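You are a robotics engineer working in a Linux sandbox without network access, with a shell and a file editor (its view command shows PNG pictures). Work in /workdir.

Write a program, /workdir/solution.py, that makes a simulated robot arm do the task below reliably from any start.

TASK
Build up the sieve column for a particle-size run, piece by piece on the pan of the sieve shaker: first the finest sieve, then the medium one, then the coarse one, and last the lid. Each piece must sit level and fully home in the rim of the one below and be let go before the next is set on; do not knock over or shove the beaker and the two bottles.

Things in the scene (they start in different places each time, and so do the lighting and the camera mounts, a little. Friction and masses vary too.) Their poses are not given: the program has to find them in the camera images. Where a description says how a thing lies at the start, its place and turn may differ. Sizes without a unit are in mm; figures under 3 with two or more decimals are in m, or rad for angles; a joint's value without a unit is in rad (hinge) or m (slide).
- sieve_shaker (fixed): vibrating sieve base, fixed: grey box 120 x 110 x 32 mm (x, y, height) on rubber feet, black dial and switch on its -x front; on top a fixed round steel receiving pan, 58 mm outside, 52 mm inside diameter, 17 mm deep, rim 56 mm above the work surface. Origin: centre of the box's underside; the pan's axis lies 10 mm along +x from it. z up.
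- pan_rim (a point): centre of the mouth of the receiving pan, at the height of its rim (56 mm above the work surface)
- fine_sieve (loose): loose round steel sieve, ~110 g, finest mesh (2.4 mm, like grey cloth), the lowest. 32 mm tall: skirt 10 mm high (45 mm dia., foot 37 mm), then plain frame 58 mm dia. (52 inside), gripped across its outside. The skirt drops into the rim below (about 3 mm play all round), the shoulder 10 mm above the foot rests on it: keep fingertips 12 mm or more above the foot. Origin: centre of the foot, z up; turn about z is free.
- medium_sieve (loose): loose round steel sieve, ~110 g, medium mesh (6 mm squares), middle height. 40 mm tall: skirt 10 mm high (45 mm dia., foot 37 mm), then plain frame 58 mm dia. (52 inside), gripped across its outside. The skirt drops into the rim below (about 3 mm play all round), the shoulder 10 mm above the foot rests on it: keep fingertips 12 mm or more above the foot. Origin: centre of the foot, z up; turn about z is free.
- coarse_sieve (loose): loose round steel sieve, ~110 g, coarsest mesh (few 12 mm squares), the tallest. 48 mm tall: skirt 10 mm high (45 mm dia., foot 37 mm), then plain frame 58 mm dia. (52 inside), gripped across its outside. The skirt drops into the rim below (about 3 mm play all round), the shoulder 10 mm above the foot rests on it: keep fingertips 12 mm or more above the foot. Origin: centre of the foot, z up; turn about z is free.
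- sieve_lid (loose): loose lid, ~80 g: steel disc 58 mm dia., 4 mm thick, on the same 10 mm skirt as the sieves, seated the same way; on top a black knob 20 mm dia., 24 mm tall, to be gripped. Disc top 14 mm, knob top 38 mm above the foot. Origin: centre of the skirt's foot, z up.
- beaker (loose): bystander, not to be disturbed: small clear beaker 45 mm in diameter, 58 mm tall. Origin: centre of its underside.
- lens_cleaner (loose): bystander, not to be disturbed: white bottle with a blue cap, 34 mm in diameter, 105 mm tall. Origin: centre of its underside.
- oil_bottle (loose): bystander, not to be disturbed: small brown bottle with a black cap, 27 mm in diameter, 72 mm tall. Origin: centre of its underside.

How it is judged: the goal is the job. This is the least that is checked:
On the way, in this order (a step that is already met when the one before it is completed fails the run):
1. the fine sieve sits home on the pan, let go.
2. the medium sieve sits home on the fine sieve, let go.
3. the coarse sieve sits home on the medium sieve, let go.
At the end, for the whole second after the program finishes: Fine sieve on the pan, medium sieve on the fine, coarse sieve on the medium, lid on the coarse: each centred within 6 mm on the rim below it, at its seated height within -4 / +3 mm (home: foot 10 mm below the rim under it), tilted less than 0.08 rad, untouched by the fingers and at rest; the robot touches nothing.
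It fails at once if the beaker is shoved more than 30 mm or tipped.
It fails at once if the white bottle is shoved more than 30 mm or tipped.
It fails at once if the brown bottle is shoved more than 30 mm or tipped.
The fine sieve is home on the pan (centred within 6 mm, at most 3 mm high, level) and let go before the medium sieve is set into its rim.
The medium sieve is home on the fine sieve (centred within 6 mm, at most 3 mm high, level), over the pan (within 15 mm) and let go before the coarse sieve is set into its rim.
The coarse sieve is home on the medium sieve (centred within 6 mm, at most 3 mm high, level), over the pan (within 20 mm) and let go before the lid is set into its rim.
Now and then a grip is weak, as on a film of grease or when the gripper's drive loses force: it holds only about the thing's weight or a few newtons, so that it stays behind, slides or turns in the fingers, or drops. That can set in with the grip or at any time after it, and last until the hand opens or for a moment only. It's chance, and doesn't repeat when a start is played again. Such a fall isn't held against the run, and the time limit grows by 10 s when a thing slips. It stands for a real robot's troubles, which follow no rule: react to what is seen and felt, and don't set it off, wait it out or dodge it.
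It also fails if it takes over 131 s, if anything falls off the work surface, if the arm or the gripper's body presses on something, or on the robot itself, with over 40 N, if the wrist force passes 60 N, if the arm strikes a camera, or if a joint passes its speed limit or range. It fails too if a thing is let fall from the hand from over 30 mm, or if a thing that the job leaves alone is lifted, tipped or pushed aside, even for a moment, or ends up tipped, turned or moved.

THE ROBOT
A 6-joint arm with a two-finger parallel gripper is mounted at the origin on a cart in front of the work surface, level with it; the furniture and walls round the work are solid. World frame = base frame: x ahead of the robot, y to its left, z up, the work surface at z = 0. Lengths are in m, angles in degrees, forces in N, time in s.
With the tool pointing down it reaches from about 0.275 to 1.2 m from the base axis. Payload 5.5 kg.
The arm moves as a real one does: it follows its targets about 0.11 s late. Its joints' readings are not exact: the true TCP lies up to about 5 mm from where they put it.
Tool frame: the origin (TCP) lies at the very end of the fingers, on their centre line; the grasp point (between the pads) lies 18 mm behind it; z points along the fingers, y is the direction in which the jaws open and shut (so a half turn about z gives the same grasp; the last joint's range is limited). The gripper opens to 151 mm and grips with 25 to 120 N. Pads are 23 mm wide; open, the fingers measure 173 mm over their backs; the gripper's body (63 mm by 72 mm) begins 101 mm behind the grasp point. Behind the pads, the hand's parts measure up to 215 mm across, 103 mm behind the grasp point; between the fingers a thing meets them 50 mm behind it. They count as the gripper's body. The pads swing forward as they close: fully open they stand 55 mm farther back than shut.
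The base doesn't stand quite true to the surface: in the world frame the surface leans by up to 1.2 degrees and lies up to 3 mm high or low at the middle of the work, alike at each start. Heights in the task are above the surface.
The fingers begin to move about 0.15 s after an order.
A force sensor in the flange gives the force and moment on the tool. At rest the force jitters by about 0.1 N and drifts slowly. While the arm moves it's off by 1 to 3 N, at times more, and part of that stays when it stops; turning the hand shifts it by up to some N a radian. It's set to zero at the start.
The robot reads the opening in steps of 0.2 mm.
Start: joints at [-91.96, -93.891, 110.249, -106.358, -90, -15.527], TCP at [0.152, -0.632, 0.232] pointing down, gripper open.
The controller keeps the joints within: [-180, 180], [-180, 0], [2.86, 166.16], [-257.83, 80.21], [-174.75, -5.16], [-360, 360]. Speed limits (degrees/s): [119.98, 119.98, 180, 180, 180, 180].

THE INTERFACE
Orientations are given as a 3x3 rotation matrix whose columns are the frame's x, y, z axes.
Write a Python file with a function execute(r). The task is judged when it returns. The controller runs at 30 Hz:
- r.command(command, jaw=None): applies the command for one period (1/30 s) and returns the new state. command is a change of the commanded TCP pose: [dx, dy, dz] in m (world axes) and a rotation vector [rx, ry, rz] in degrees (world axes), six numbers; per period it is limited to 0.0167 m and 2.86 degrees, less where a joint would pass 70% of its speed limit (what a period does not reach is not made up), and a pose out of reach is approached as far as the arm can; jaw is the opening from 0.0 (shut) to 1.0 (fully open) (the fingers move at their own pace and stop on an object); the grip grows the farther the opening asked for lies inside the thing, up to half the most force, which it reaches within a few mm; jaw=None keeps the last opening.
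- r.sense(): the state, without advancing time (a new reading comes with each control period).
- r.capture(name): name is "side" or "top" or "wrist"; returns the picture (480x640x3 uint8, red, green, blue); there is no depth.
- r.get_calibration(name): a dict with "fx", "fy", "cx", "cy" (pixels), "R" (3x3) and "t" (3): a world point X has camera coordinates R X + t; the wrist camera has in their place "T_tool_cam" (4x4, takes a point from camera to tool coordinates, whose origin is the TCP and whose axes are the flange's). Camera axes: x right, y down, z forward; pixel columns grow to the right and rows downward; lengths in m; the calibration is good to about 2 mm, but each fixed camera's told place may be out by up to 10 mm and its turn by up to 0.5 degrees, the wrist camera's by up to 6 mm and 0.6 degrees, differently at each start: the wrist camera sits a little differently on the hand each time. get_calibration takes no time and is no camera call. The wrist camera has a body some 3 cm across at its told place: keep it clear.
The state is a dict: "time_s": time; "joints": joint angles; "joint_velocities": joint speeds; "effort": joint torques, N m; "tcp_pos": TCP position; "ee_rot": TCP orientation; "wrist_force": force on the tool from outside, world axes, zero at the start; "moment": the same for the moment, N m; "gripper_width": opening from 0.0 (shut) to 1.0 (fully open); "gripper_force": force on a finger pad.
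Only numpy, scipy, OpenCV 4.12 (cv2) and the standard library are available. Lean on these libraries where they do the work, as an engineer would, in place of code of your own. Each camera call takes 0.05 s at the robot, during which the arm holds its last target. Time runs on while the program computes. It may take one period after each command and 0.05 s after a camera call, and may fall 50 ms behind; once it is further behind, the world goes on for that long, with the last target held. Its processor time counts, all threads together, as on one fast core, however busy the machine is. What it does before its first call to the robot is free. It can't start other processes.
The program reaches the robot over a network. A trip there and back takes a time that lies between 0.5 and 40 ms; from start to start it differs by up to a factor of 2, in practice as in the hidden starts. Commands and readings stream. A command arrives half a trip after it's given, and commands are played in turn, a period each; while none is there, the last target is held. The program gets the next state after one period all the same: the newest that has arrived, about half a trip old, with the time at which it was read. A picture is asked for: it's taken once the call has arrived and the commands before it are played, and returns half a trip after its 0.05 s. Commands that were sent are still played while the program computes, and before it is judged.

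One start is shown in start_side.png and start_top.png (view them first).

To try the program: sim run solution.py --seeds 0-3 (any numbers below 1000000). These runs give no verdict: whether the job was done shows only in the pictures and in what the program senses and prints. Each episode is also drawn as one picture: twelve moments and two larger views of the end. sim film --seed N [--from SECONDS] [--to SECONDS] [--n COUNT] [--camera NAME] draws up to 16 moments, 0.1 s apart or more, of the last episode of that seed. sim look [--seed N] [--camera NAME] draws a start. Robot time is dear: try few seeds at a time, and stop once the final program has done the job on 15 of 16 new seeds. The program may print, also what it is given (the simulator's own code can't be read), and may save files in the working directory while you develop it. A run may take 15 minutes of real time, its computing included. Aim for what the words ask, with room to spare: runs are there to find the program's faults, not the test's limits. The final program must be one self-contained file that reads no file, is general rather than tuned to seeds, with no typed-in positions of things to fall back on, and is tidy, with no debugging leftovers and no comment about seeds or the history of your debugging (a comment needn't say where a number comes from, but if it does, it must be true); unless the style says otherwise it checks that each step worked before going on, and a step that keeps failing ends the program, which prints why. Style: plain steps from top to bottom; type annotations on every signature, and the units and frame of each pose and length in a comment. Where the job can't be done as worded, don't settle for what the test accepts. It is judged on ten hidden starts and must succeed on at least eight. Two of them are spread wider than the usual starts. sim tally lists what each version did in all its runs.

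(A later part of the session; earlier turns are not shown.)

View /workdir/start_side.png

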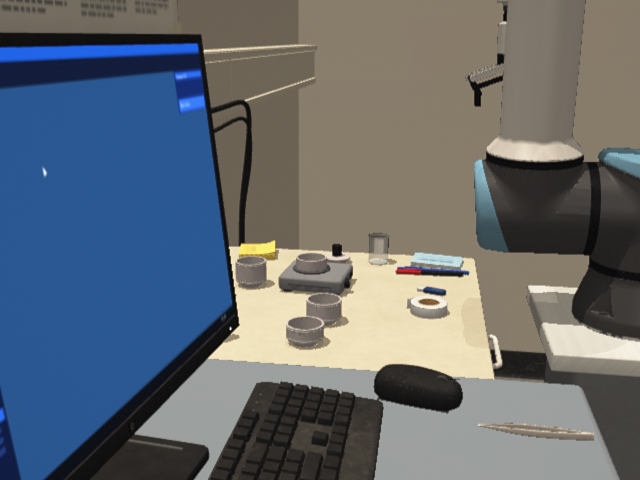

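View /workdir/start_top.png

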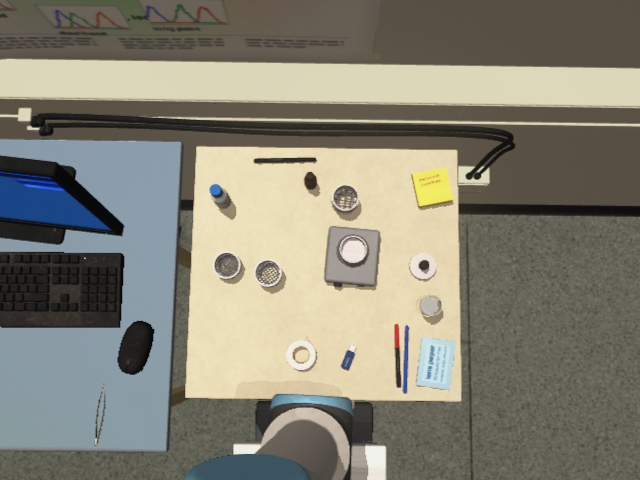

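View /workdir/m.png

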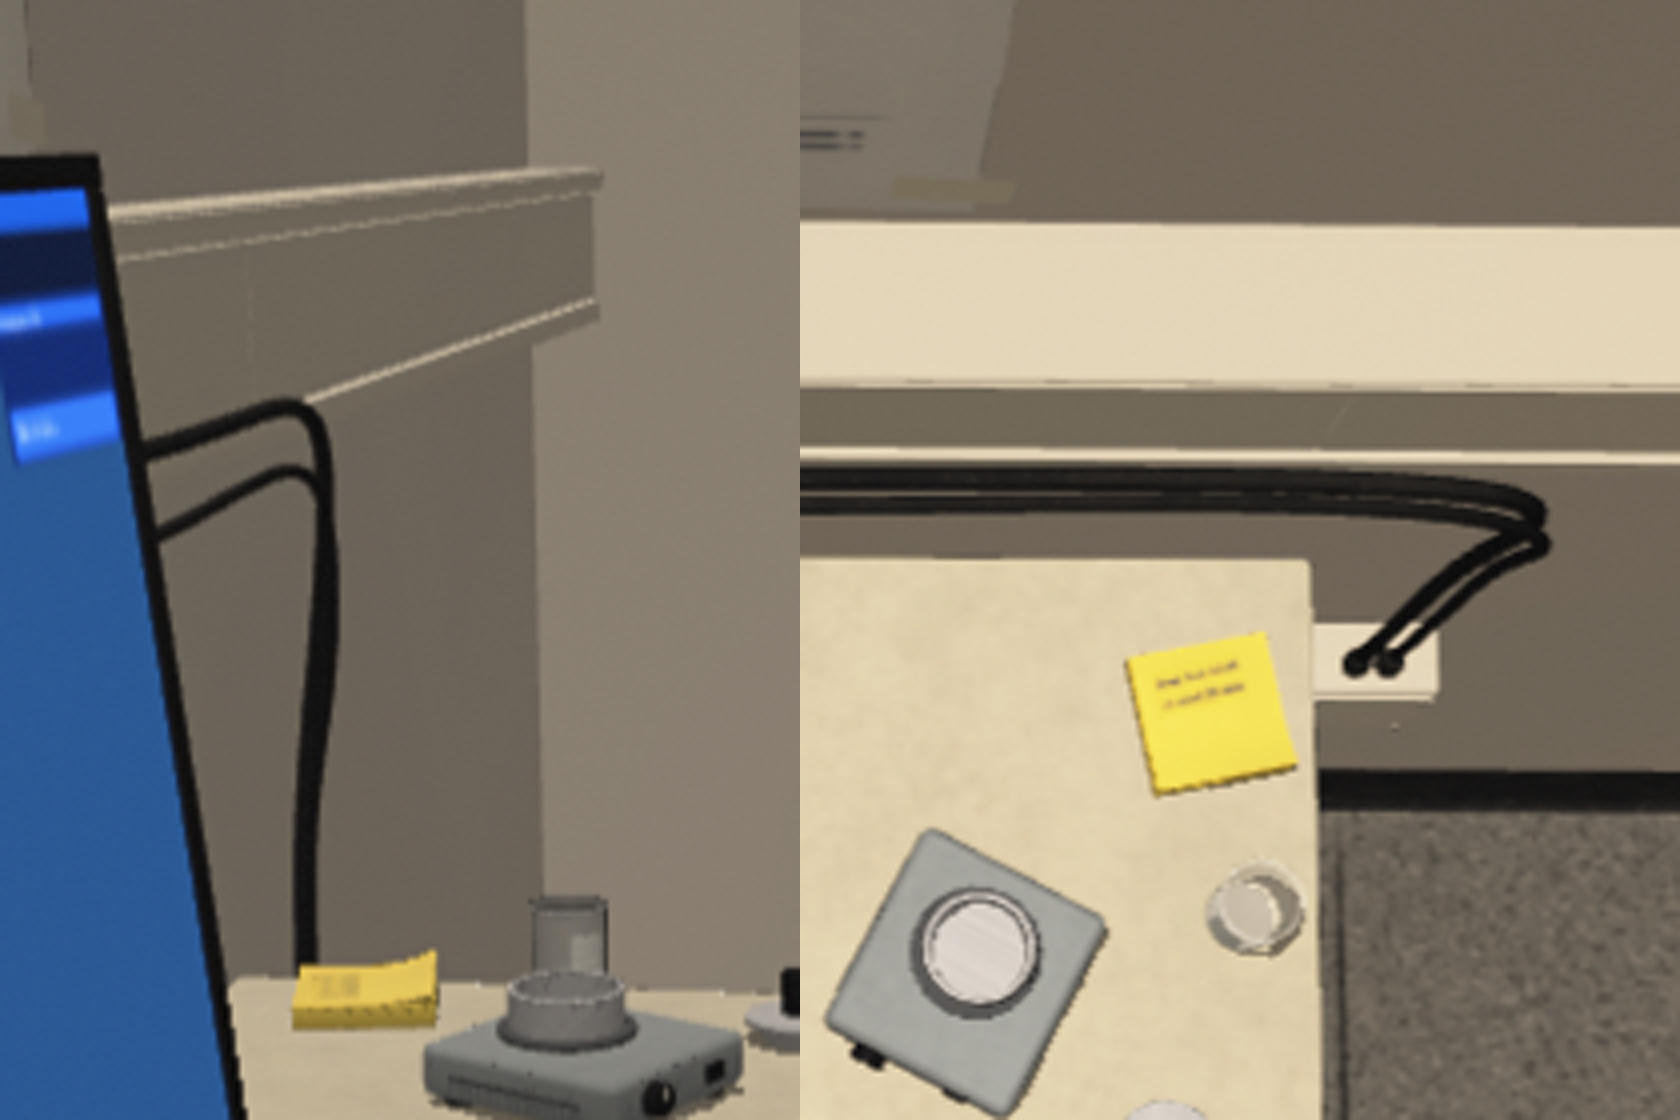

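```bash
cd /workdir; python3 -c "
import cv2,numpy as np,pickle
np.set_printoptions(precision=3,suppress=True)
cal,ims=pickle.load(open('d/p0.pkl','rb'))
def ray(n,u,v):
    c=cal[n];R=c['R'];return -R.T@c['t'],R.T@np.array([(u-c['cx'])/c['fx'],(v-c['cy'])/c['fy'],1])
for (t1,t2,ss) in [((340,96),(560,98),[(198,54),(320,44)]),((340,114.5),(560,116),[(246,101),(319,76)]),((340,55),(560,57),[(198,52),(302,42)])]:
    o,a=ray('top',*t1);_,b=ray('top',*t2);n=np.cross(a,b)
    for s in ss:
        p,d=ray('side',*s);print(p+d*((o-p)@n)/(d@n))
"
cat > lib0.py <<'E'
import numpy as np, cv2, pickle
from scipy.spatial.transform import Rotation as Rot
def down(yaw):
    c,s=np.cos(np.radians(yaw)),np.sin(np.radians(yaw))
    return np.array([[c,s,0],[s,-c,0],[0,0,-1.]])
class Arm:
    def __init__(s,r):
        s.r=r; st=r.sense(); s.p=np.array(st['tcp_pos']); R=st['ee_rot']; s.yaw=np.degrees(np.arctan2(R[1,0],R[0,0])); s.log=[]; s.shots=[]
    def cmd(s,d,jaw=None):
        st=s.r.command(d,jaw); s.log.append((s.p.copy(),st)); return st
    def move(s,p,yaw=None,v=0.35,jaw=None):
        p=np.array(p,float); yaw=s.yaw if yaw is None else yaw
        T=max(np.linalg.norm(p-s.p)/v*1.57,abs(yaw-s.yaw)/60*1.57,0.4); n=int(T*30)+1
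        f=np.diff((1-np.cos(np.linspace(0,np.pi,n+1)))/2); dp=p-s.p; dy=yaw-s.yaw
        for k in f:
            s.p=s.p+dp*k; s.cmd([*(dp*k),0,0,dy*k],jaw)
        s.yaw=yaw
    def wait(s,t,jaw=None):
        for i in range(int(t*30)): st=s.cmd([0]*6,jaw)
        return st
    def shot(s,tag):
        im=s.r.capture('wrist'); s.shots.append((tag,im,s.r.sense(),s.p.copy()))
E
cat lib0.py > p1.py; cat >> p1.py <<'E'
def execute(r):
    np.set_printoptions(precision=4,suppress=True)
    cal={n:r.get_calibration(n) for n in ('top','side','wrist')}
    a=Arm(r)
    a.move([0.45,-0.3,0.23],-150); a.move([0.45,-0.03,0.15],-180); a.wait(.4)
    for j in (1,.8,.6,.5,.384,.25,.132,0):
        a.wait(.7,j); a.shot(f'jaw{j}')
    a.wait(.8,.6)
    for nm,x,y,z in [('coarse',.587,.142,.048),('med',.542,.057,.04),('fine',.431,.159,.032),('pan',.568,-.132,.056),('lid',.464,-.233,.038)]:
        a.move([x+.03,y,z+.07]); a.wait(.4); a.shot(nm+'_hi')
        a.move([x,y,z+.02]); a.wait(.4); a.shot(nm+'_lo')
        if nm=='pan':
            for yw in (-120,-240,-180):
                a.move(a.p,yw); a.wait(.4); a.shot(f'pan{yw}')
        a.move([x,y,.12])
    a.move([.43,0,.1],jaw=0)
    for j in (0,.132,.384,.6):
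        a.wait(.8,j); a.move([.43,0,.015]); f0=a.wait(.4)['wrist_force']
        for i in range(200):
            a.p[2]-=.0003; st=a.cmd([0,0,-.0003,0,0,0])
            if st['wrist_force'][2]-f0[2]>4: break
        z=st['tcp_pos'][2]; st=a.wait(.2); print(j,z,st['tcp_pos'],a.p,st['wrist_force']-f0); a.shot(f'touch{j}')
        a.move([.43,0,.03])
    pickle.dump((cal,a.shots,a.log),open('d/p1.pkl','wb'))
E
sim run p1.py --seeds 0
python3 -c "
import cv2,numpy as np,pickle
cal,sh,log=pickle.load(open('d/p1.pkl','rb'))
print([s[0] for s in sh])
ims=[s[1] for s in sh]
sel=[ims[i] for i in (0,4,8,9,10,11,12,13,14,15,19,20)]
cv2.imwrite('m.png',np.vstack([np.hstack(sel[i:i+3]) for i in range(0,12,3)])[...,::-1])"
```

View /workdir/m.png

```text
[ 0.749 -0.047  0.405]
[ 0.742 -1.29   0.381]
[ 0.753 -0.365  0.291]
[ 0.748 -1.304  0.275]
[ 0.815 -0.243  0.4  ]
[ 0.807 -1.307  0.387]
seed 0: stopped at 36.78 s: the force at the wrist passed 60 N (36.78 s)
  peaks (forces smoothed over 0.04 s; joint_speed as a share of its limit): {'wrist_N': 62.28, 'joint_speed': 0.5}
seed 0 drawn, picture: /workdir/pics/film_2_0.png
1 run
Traceback (most recent call last):
  File "<string>", line 3, in <module>
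    cal,sh,log=pickle.load(open('d/p1.pkl','rb'))
                           ~~~~^^^^^^^^^^^^^^^^^
FileNotFoundError: [Errno 2] No such file or directory: 'd/p1.pkl'
```

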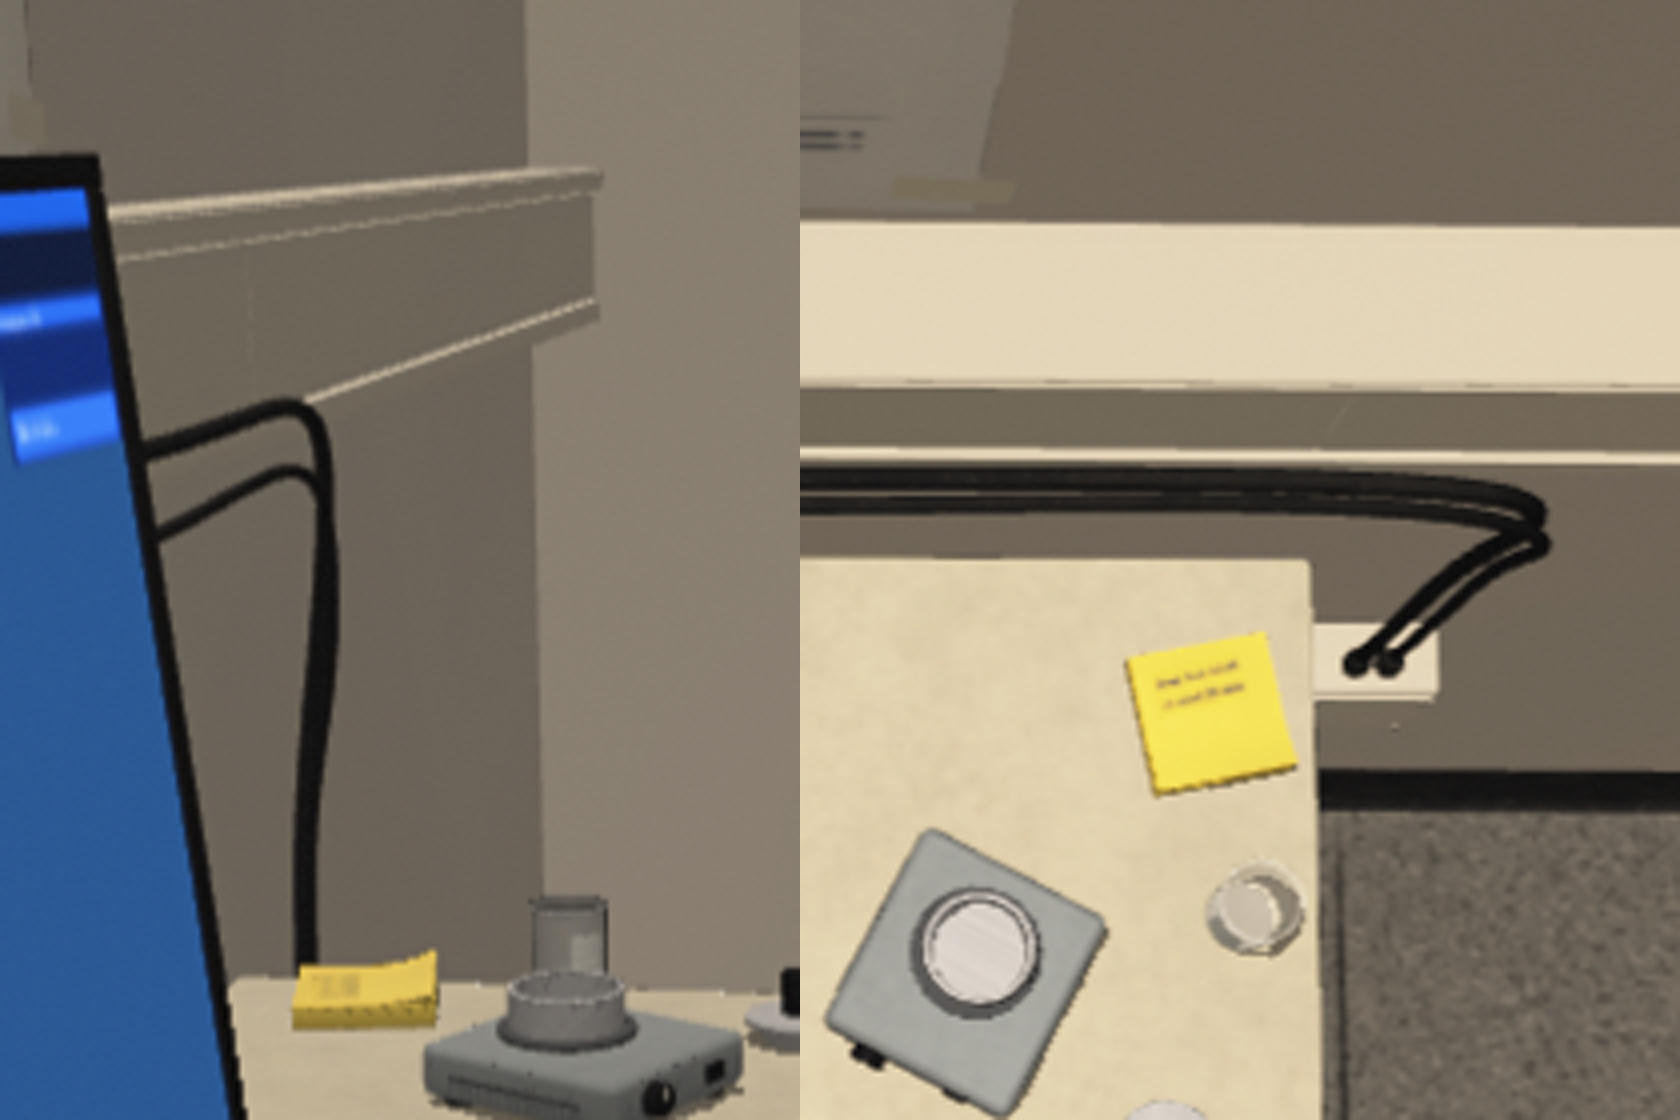

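```bash
cd /workdir; sim film --seed 0 --from 34 --to 36.8 --n 8 --camera side
```

View /workdir/pics/film_2_0.png

```text
picture: /workdir/pics/part_0_0.png
```

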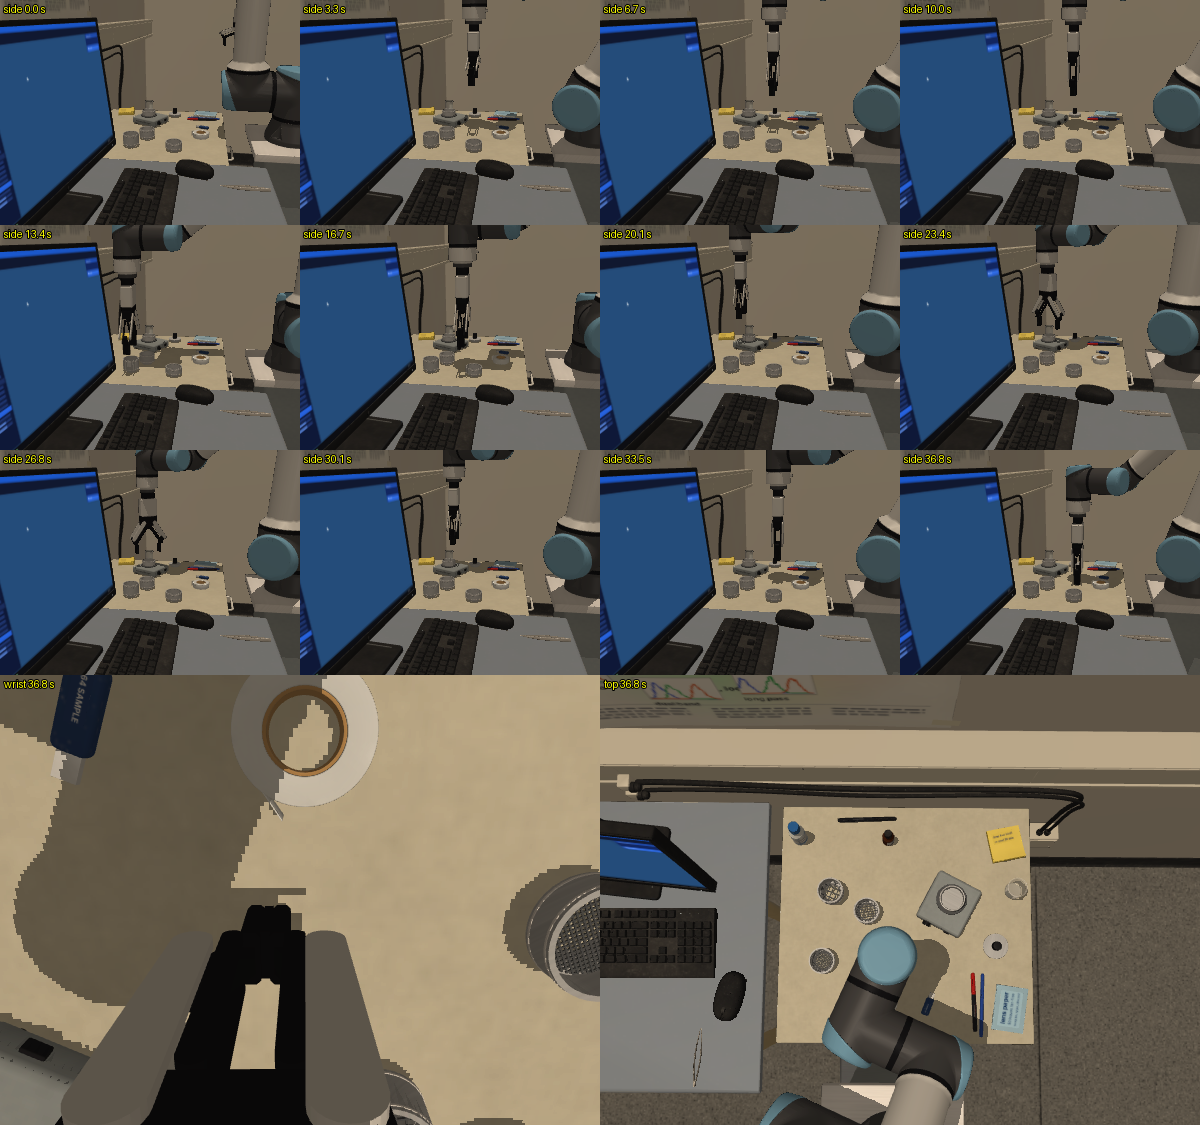

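```bash
cd /workdir; python3 - <<'E'
s=open('p1.py').read()
i=s.index("    a.move([.43,0,.1],jaw=0)")
s=s[:i]+'''    pickle.dump((cal,a.shots,a.log),open('d/p1.pkl','wb'))
    a.move([.43,0,.1],jaw=0); z=.002
    for j,dz in ((0,.005),(.132,.002),(.384,0),(.6,-.004)):
        a.wait(.6,j); a.move([.43,0,z+dz]); f0=a.wait(.4)['wrist_force']
        for i in range(250):
            a.p[2]-=.00007; st=a.cmd([0,0,-.00007,0,0,0])
            if abs(st['wrist_force'][2]-f0[2])>2: break
        z=st['tcp_pos'][2]; print(j,i,z,a.p[2],[round(float(l[1]['wrist_force'][2]-f0[2]),1) for l in a.log[-4:]])
        for k in range(8): st=a.wait(.04); print('  ',round(st['tcp_pos'][2]*1e3,2),round(st['wrist_force'][2]-f0[2],1),end='')
        print(); a.shot(f'touch{j}')
        a.move([.43,0,.02])
    pickle.dump((cal,a.shots,a.log),open('d/p1.pkl','wb'))
'''
open('p1.py','w').write(s)
E
sim run p1.py --seeds 0
python3 -c "
import cv2,numpy as np,pickle
cal,sh,log=pickle.load(open('d/p1.pkl','rb'))
print([s[0] for s in sh])
ims=[s[1] for s in sh]
sel=[ims[i] for i in (0,4,8,9,10,11,12,13,14,15,19,20)]
cv2.imwrite('m.png',np.vstack([np.hstack(sel[i:i+3]) for i in range(0,12,3)])[...,::-1])"
```

View /workdir/m.png

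```text
seed 0: ran (53.13 s)
  peaks (forces smoothed over 0.04 s; joint_speed as a share of its limit): {'wrist_N': 19.36, 'joint_speed': 0.5}
  printed:
    0 100 0.0002669859471423827 -6.999999999998362e-05 [-0.0, -0.3, 1.1, 5.4]
       0.25 9.1   0.23 12.4   0.21 15.5   0.21 16.4   0.21 16.8   0.21 16.7   0.2 16.7   0.21 16.8
    0.132 41 -0.00035374449263165034 -0.0006730140528576217 [0.1, -0.1, 0.1, 3.2]
       -0.38 6.6   -0.42 10.0   -0.43 12.8   -0.44 13.9   -0.44 14.1   -0.44 14.3   -0.44 14.3   -0.43 14.3
    0.384 73 -0.005206074723432104 -0.005533744492631654 [-0.1, -0.4, 0.1, 3.6]
       -5.24 7.0   -5.27 10.4   -5.28 13.1   -5.29 14.2   -5.29 14.6   -5.29 14.8   -5.29 14.5   -5.29 14.7
    0.6 71 -0.013903755778085468 -0.01424607472343215 [-0.1, -0.1, 1.8, 5.5]
       -13.94 8.9   -13.96 12.2   -13.98 14.7   -13.99 16.1   -13.99 16.5   -13.99 16.5   -13.99 16.6   -13.99 16.7
seed 0 drawn, picture: /workdir/pics/film_3_0.png
1 run
['jaw1', 'jaw0.8', 'jaw0.6', 'jaw0.5', 'jaw0.384', 'jaw0.25', 'jaw0.132', 'jaw0', 'coarse_hi', 'coarse_lo', 'med_hi', 'med_lo', 'fine_hi', 'fine_lo', 'pan_hi', 'pan_lo', 'pan-120', 'pan-240', 'pan-180', 'lid_hi', 'lid_lo', 'touch0', 'touch0.132', 'touch0.384', 'touch0.6']
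```

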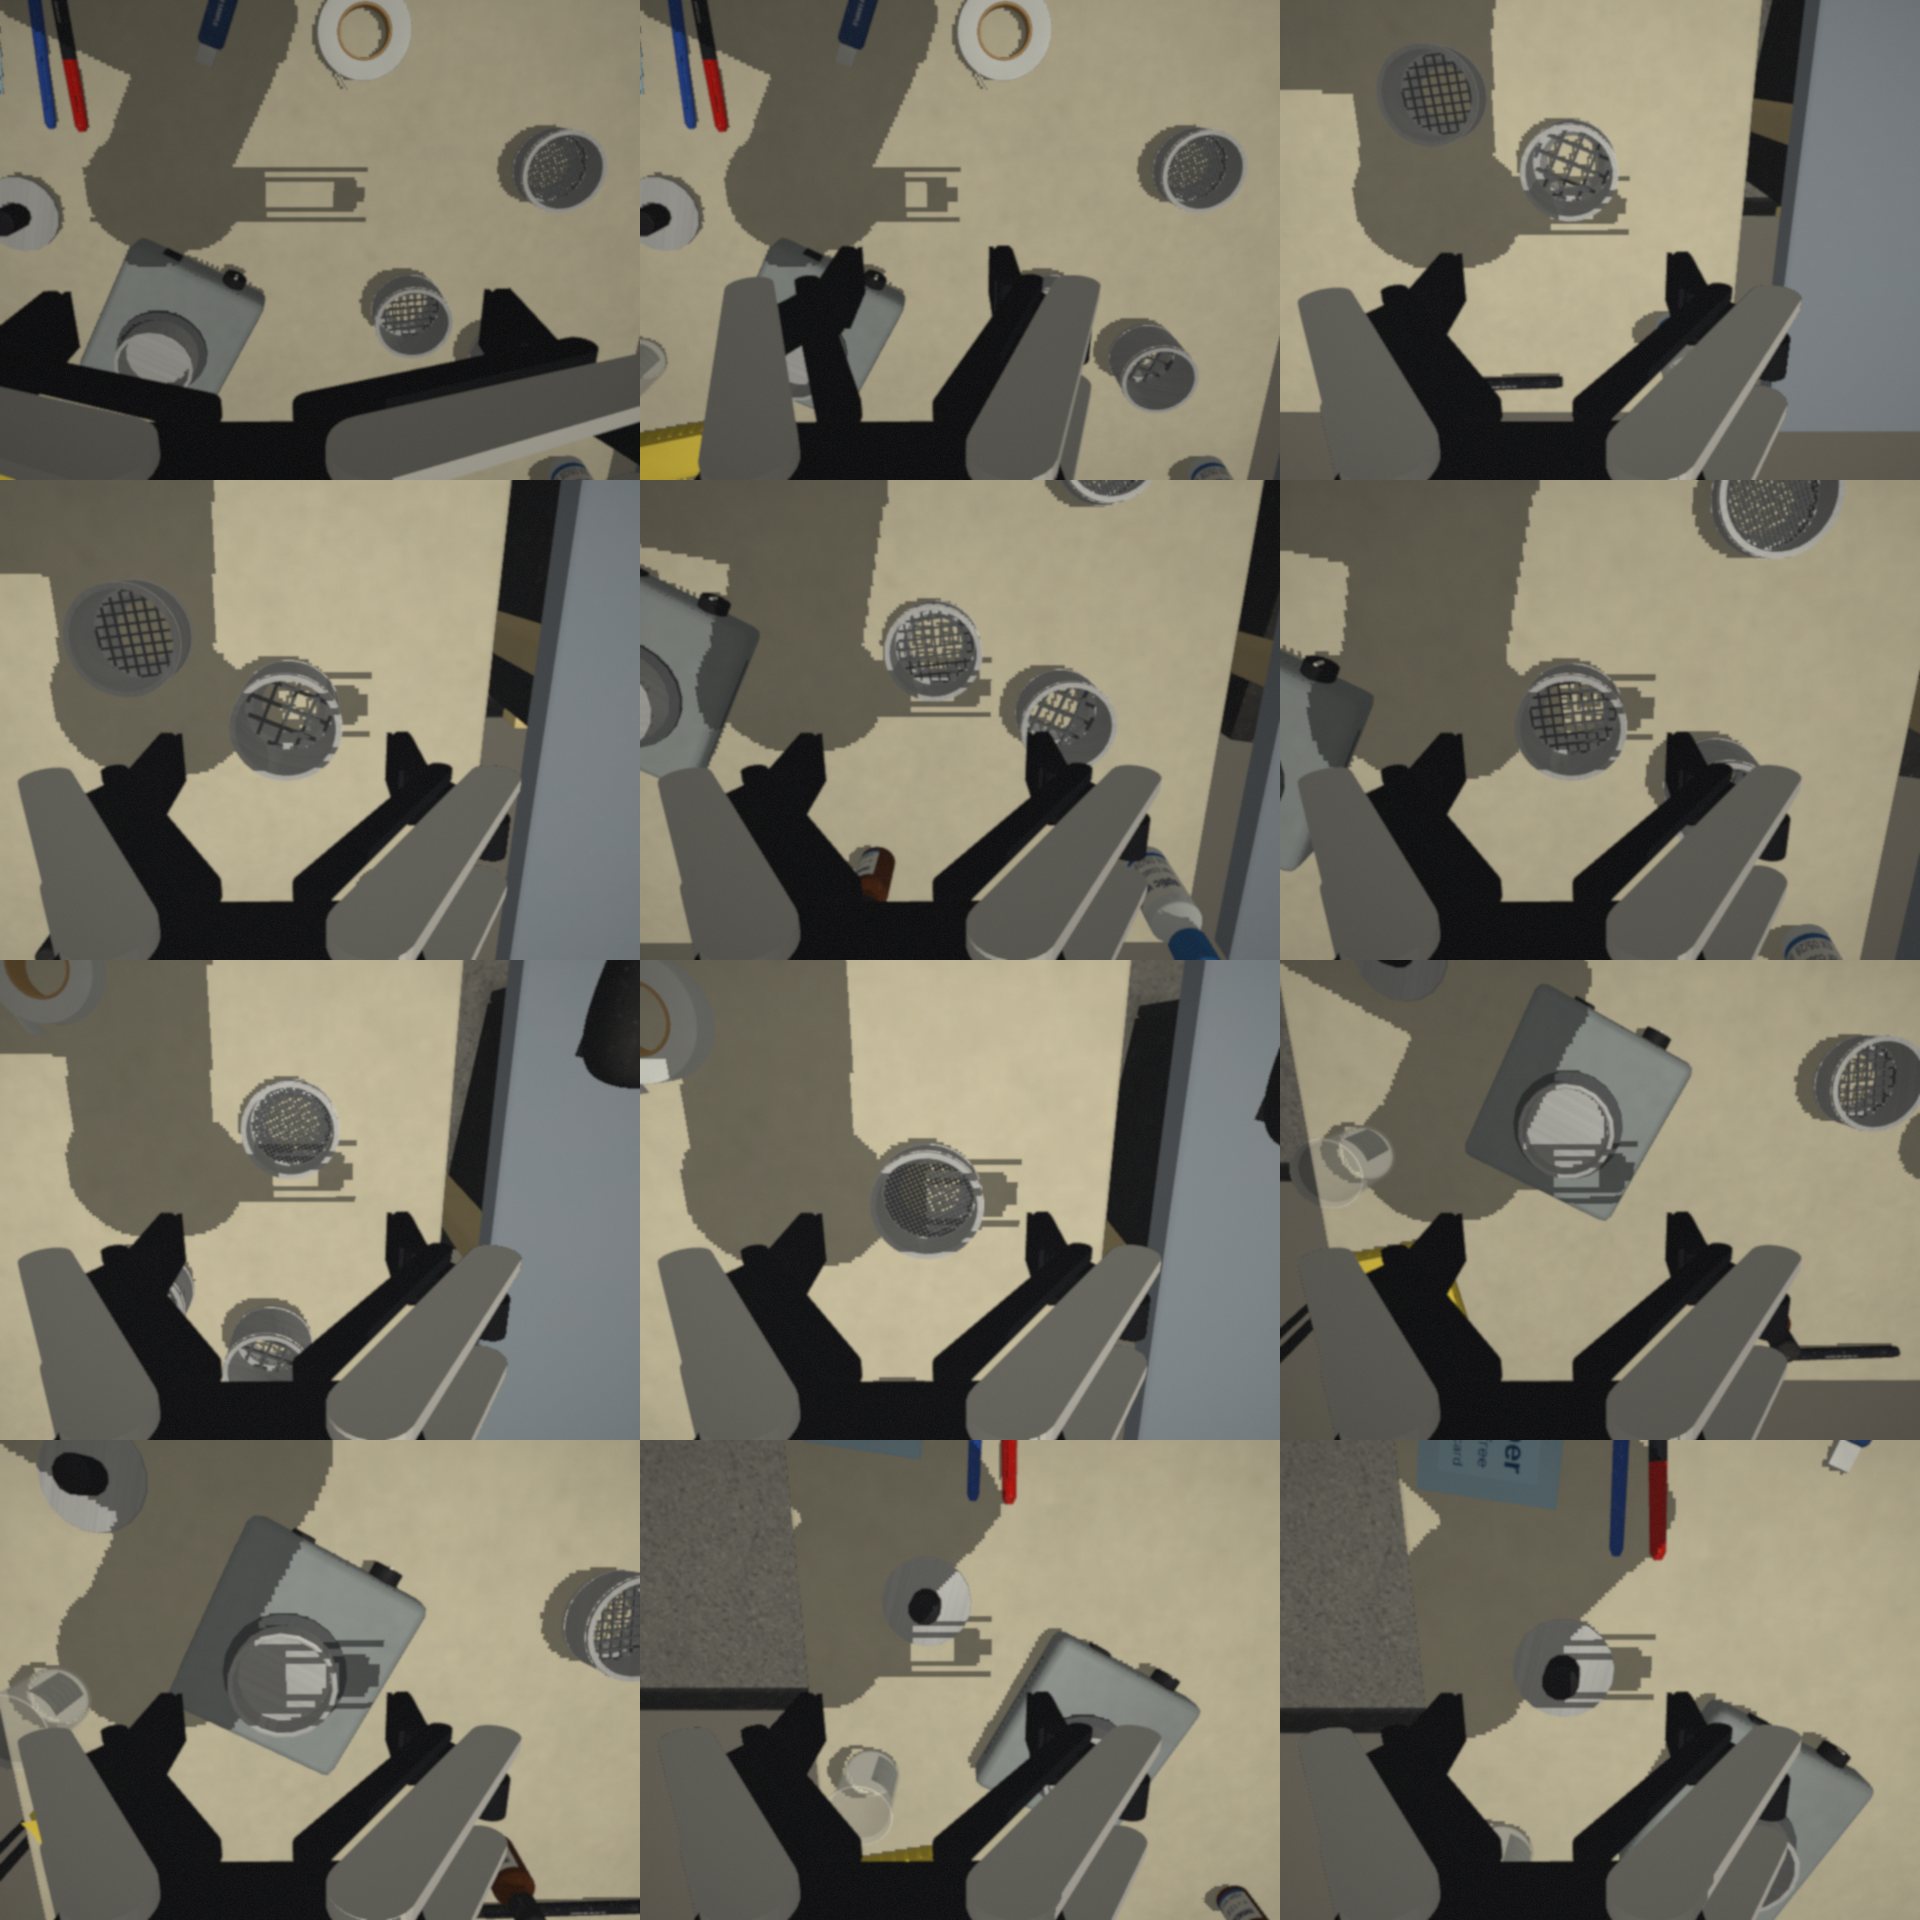

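```bash
cd /workdir; python3 -c "
import cv2,numpy as np,pickle
cal,sh,log=pickle.load(open('d/p1.pkl','rb'))
ims=[s[1] for s in sh]
L=[(8,152,95),(8,288,170),(9,286,240),(9,125,155),(12,290,168),(13,288,240),(14,286,168),(15,284,238),(19,286,162),(20,284,230),(17,284,238),(16,284,238)]
c=[cv2.resize(np.clip(ims[i][v-80:v+80,u-80:u+80]*1.3,0,255).astype(np.uint8),None,fx=3,fy=3,interpolation=cv2.INTER_CUBIC) for i,u,v in L]
cv2.imwrite('m.png',np.vstack([np.hstack(c[i:i+4]) for i in range(0,12,4)])[...,::-1])"
```

View /workdir/m.png

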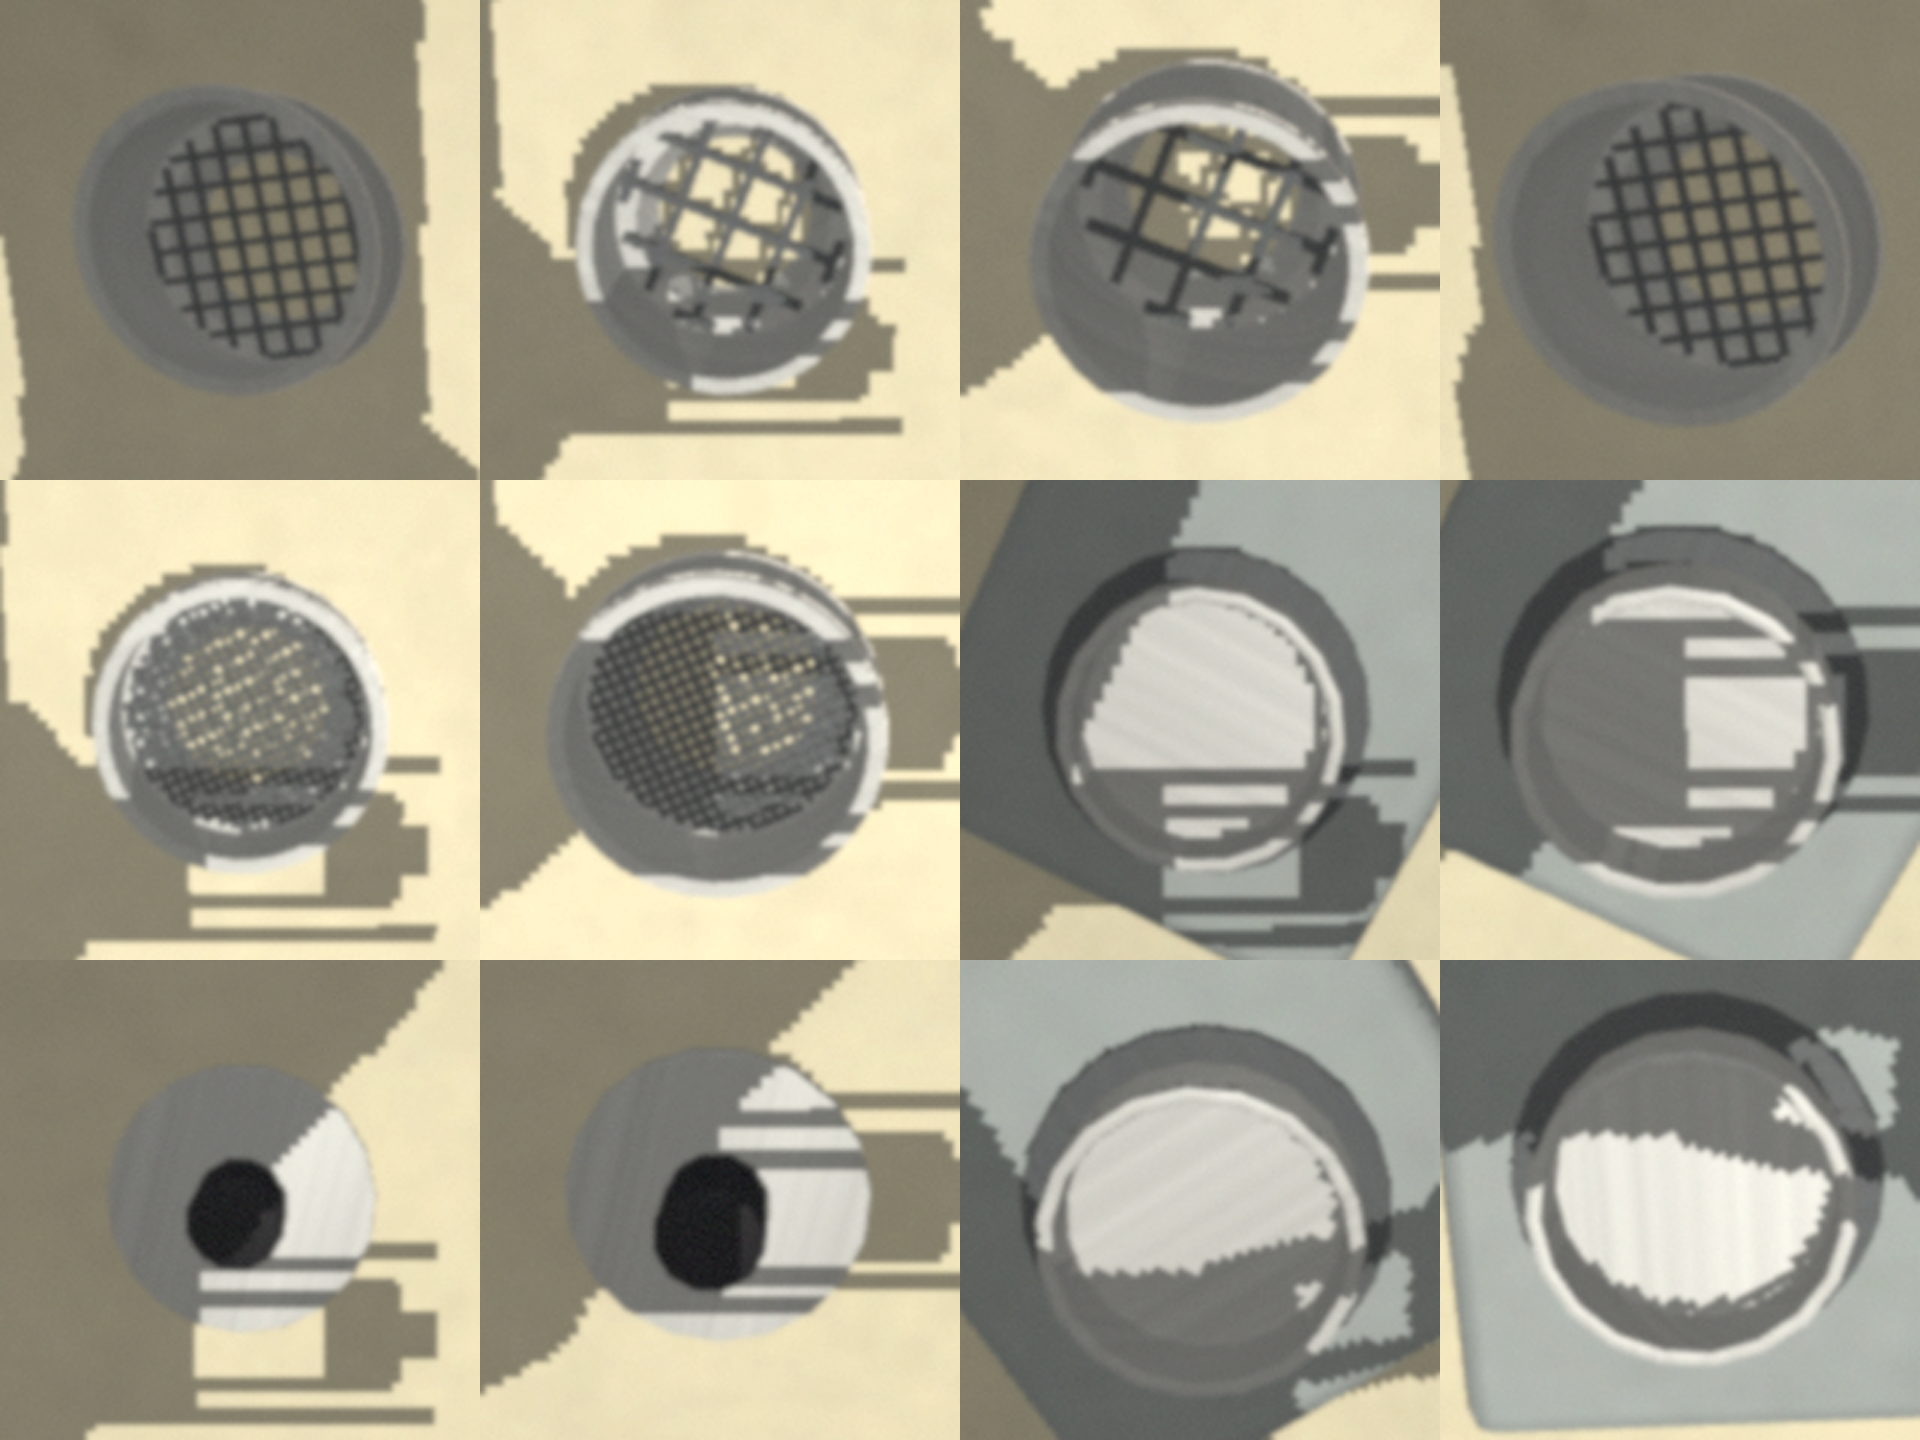

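```bash
cd /workdir; python3 -c "
import cv2,numpy as np,pickle
cal,sh,log=pickle.load(open('d/p1.pkl','rb'))
ims=[s[1] for s in sh]
L=[(0,60,310),(0,500,310),(2,170,275),(2,400,275),(3,190,270),(3,385,270),(4,215,268),(4,360,268)]
c=[cv2.resize((255*(ims[i][v-40:v+40,u-40:u+40]/255)**.5).astype(np.uint8),None,fx=6,fy=6,interpolation=cv2.INTER_CUBIC) for i,u,v in L]
cv2.imwrite('m.png',np.vstack([np.hstack(c[i:i+4]) for i in range(0,8,4)])[...,::-1])
print([(s[0],round(s[2]['gripper_width']*151,1)) for s in sh[:8]])
c=[]
for i in range(8,38):
    im=cv2.imread(f'tops/{i}.png')[120:420,170:490].astype(np.float32)
    L=np.log(cv2.GaussianBlur(im,(0,0),.8)+4); ch=L[...,0]-(L[...,1]+L[...,2])/2
    ch-=np.median(ch[50:250,50:270]); c.append(np.clip(100+ch*600,0,255))
cv2.imwrite('m2.png',np.vstack([np.hstack(c[i:i+6]) for i in range(0,30,6)]))
"
```

View /workdir/m.png

View /workdir/m2.png

```text
[('jaw1', 150.9), ('jaw0.8', 120.8), ('jaw0.6', 90.5), ('jaw0.5', 75.5), ('jaw0.384', 58.0), ('jaw0.25', 37.8), ('jaw0.132', 19.9), ('jaw0', 0.0)]
[ WARN:0@0.456] global loadsave.cpp:1063 imwrite_ Unsupported depth image for selected encoder is fallbacked to CV_8U.
```

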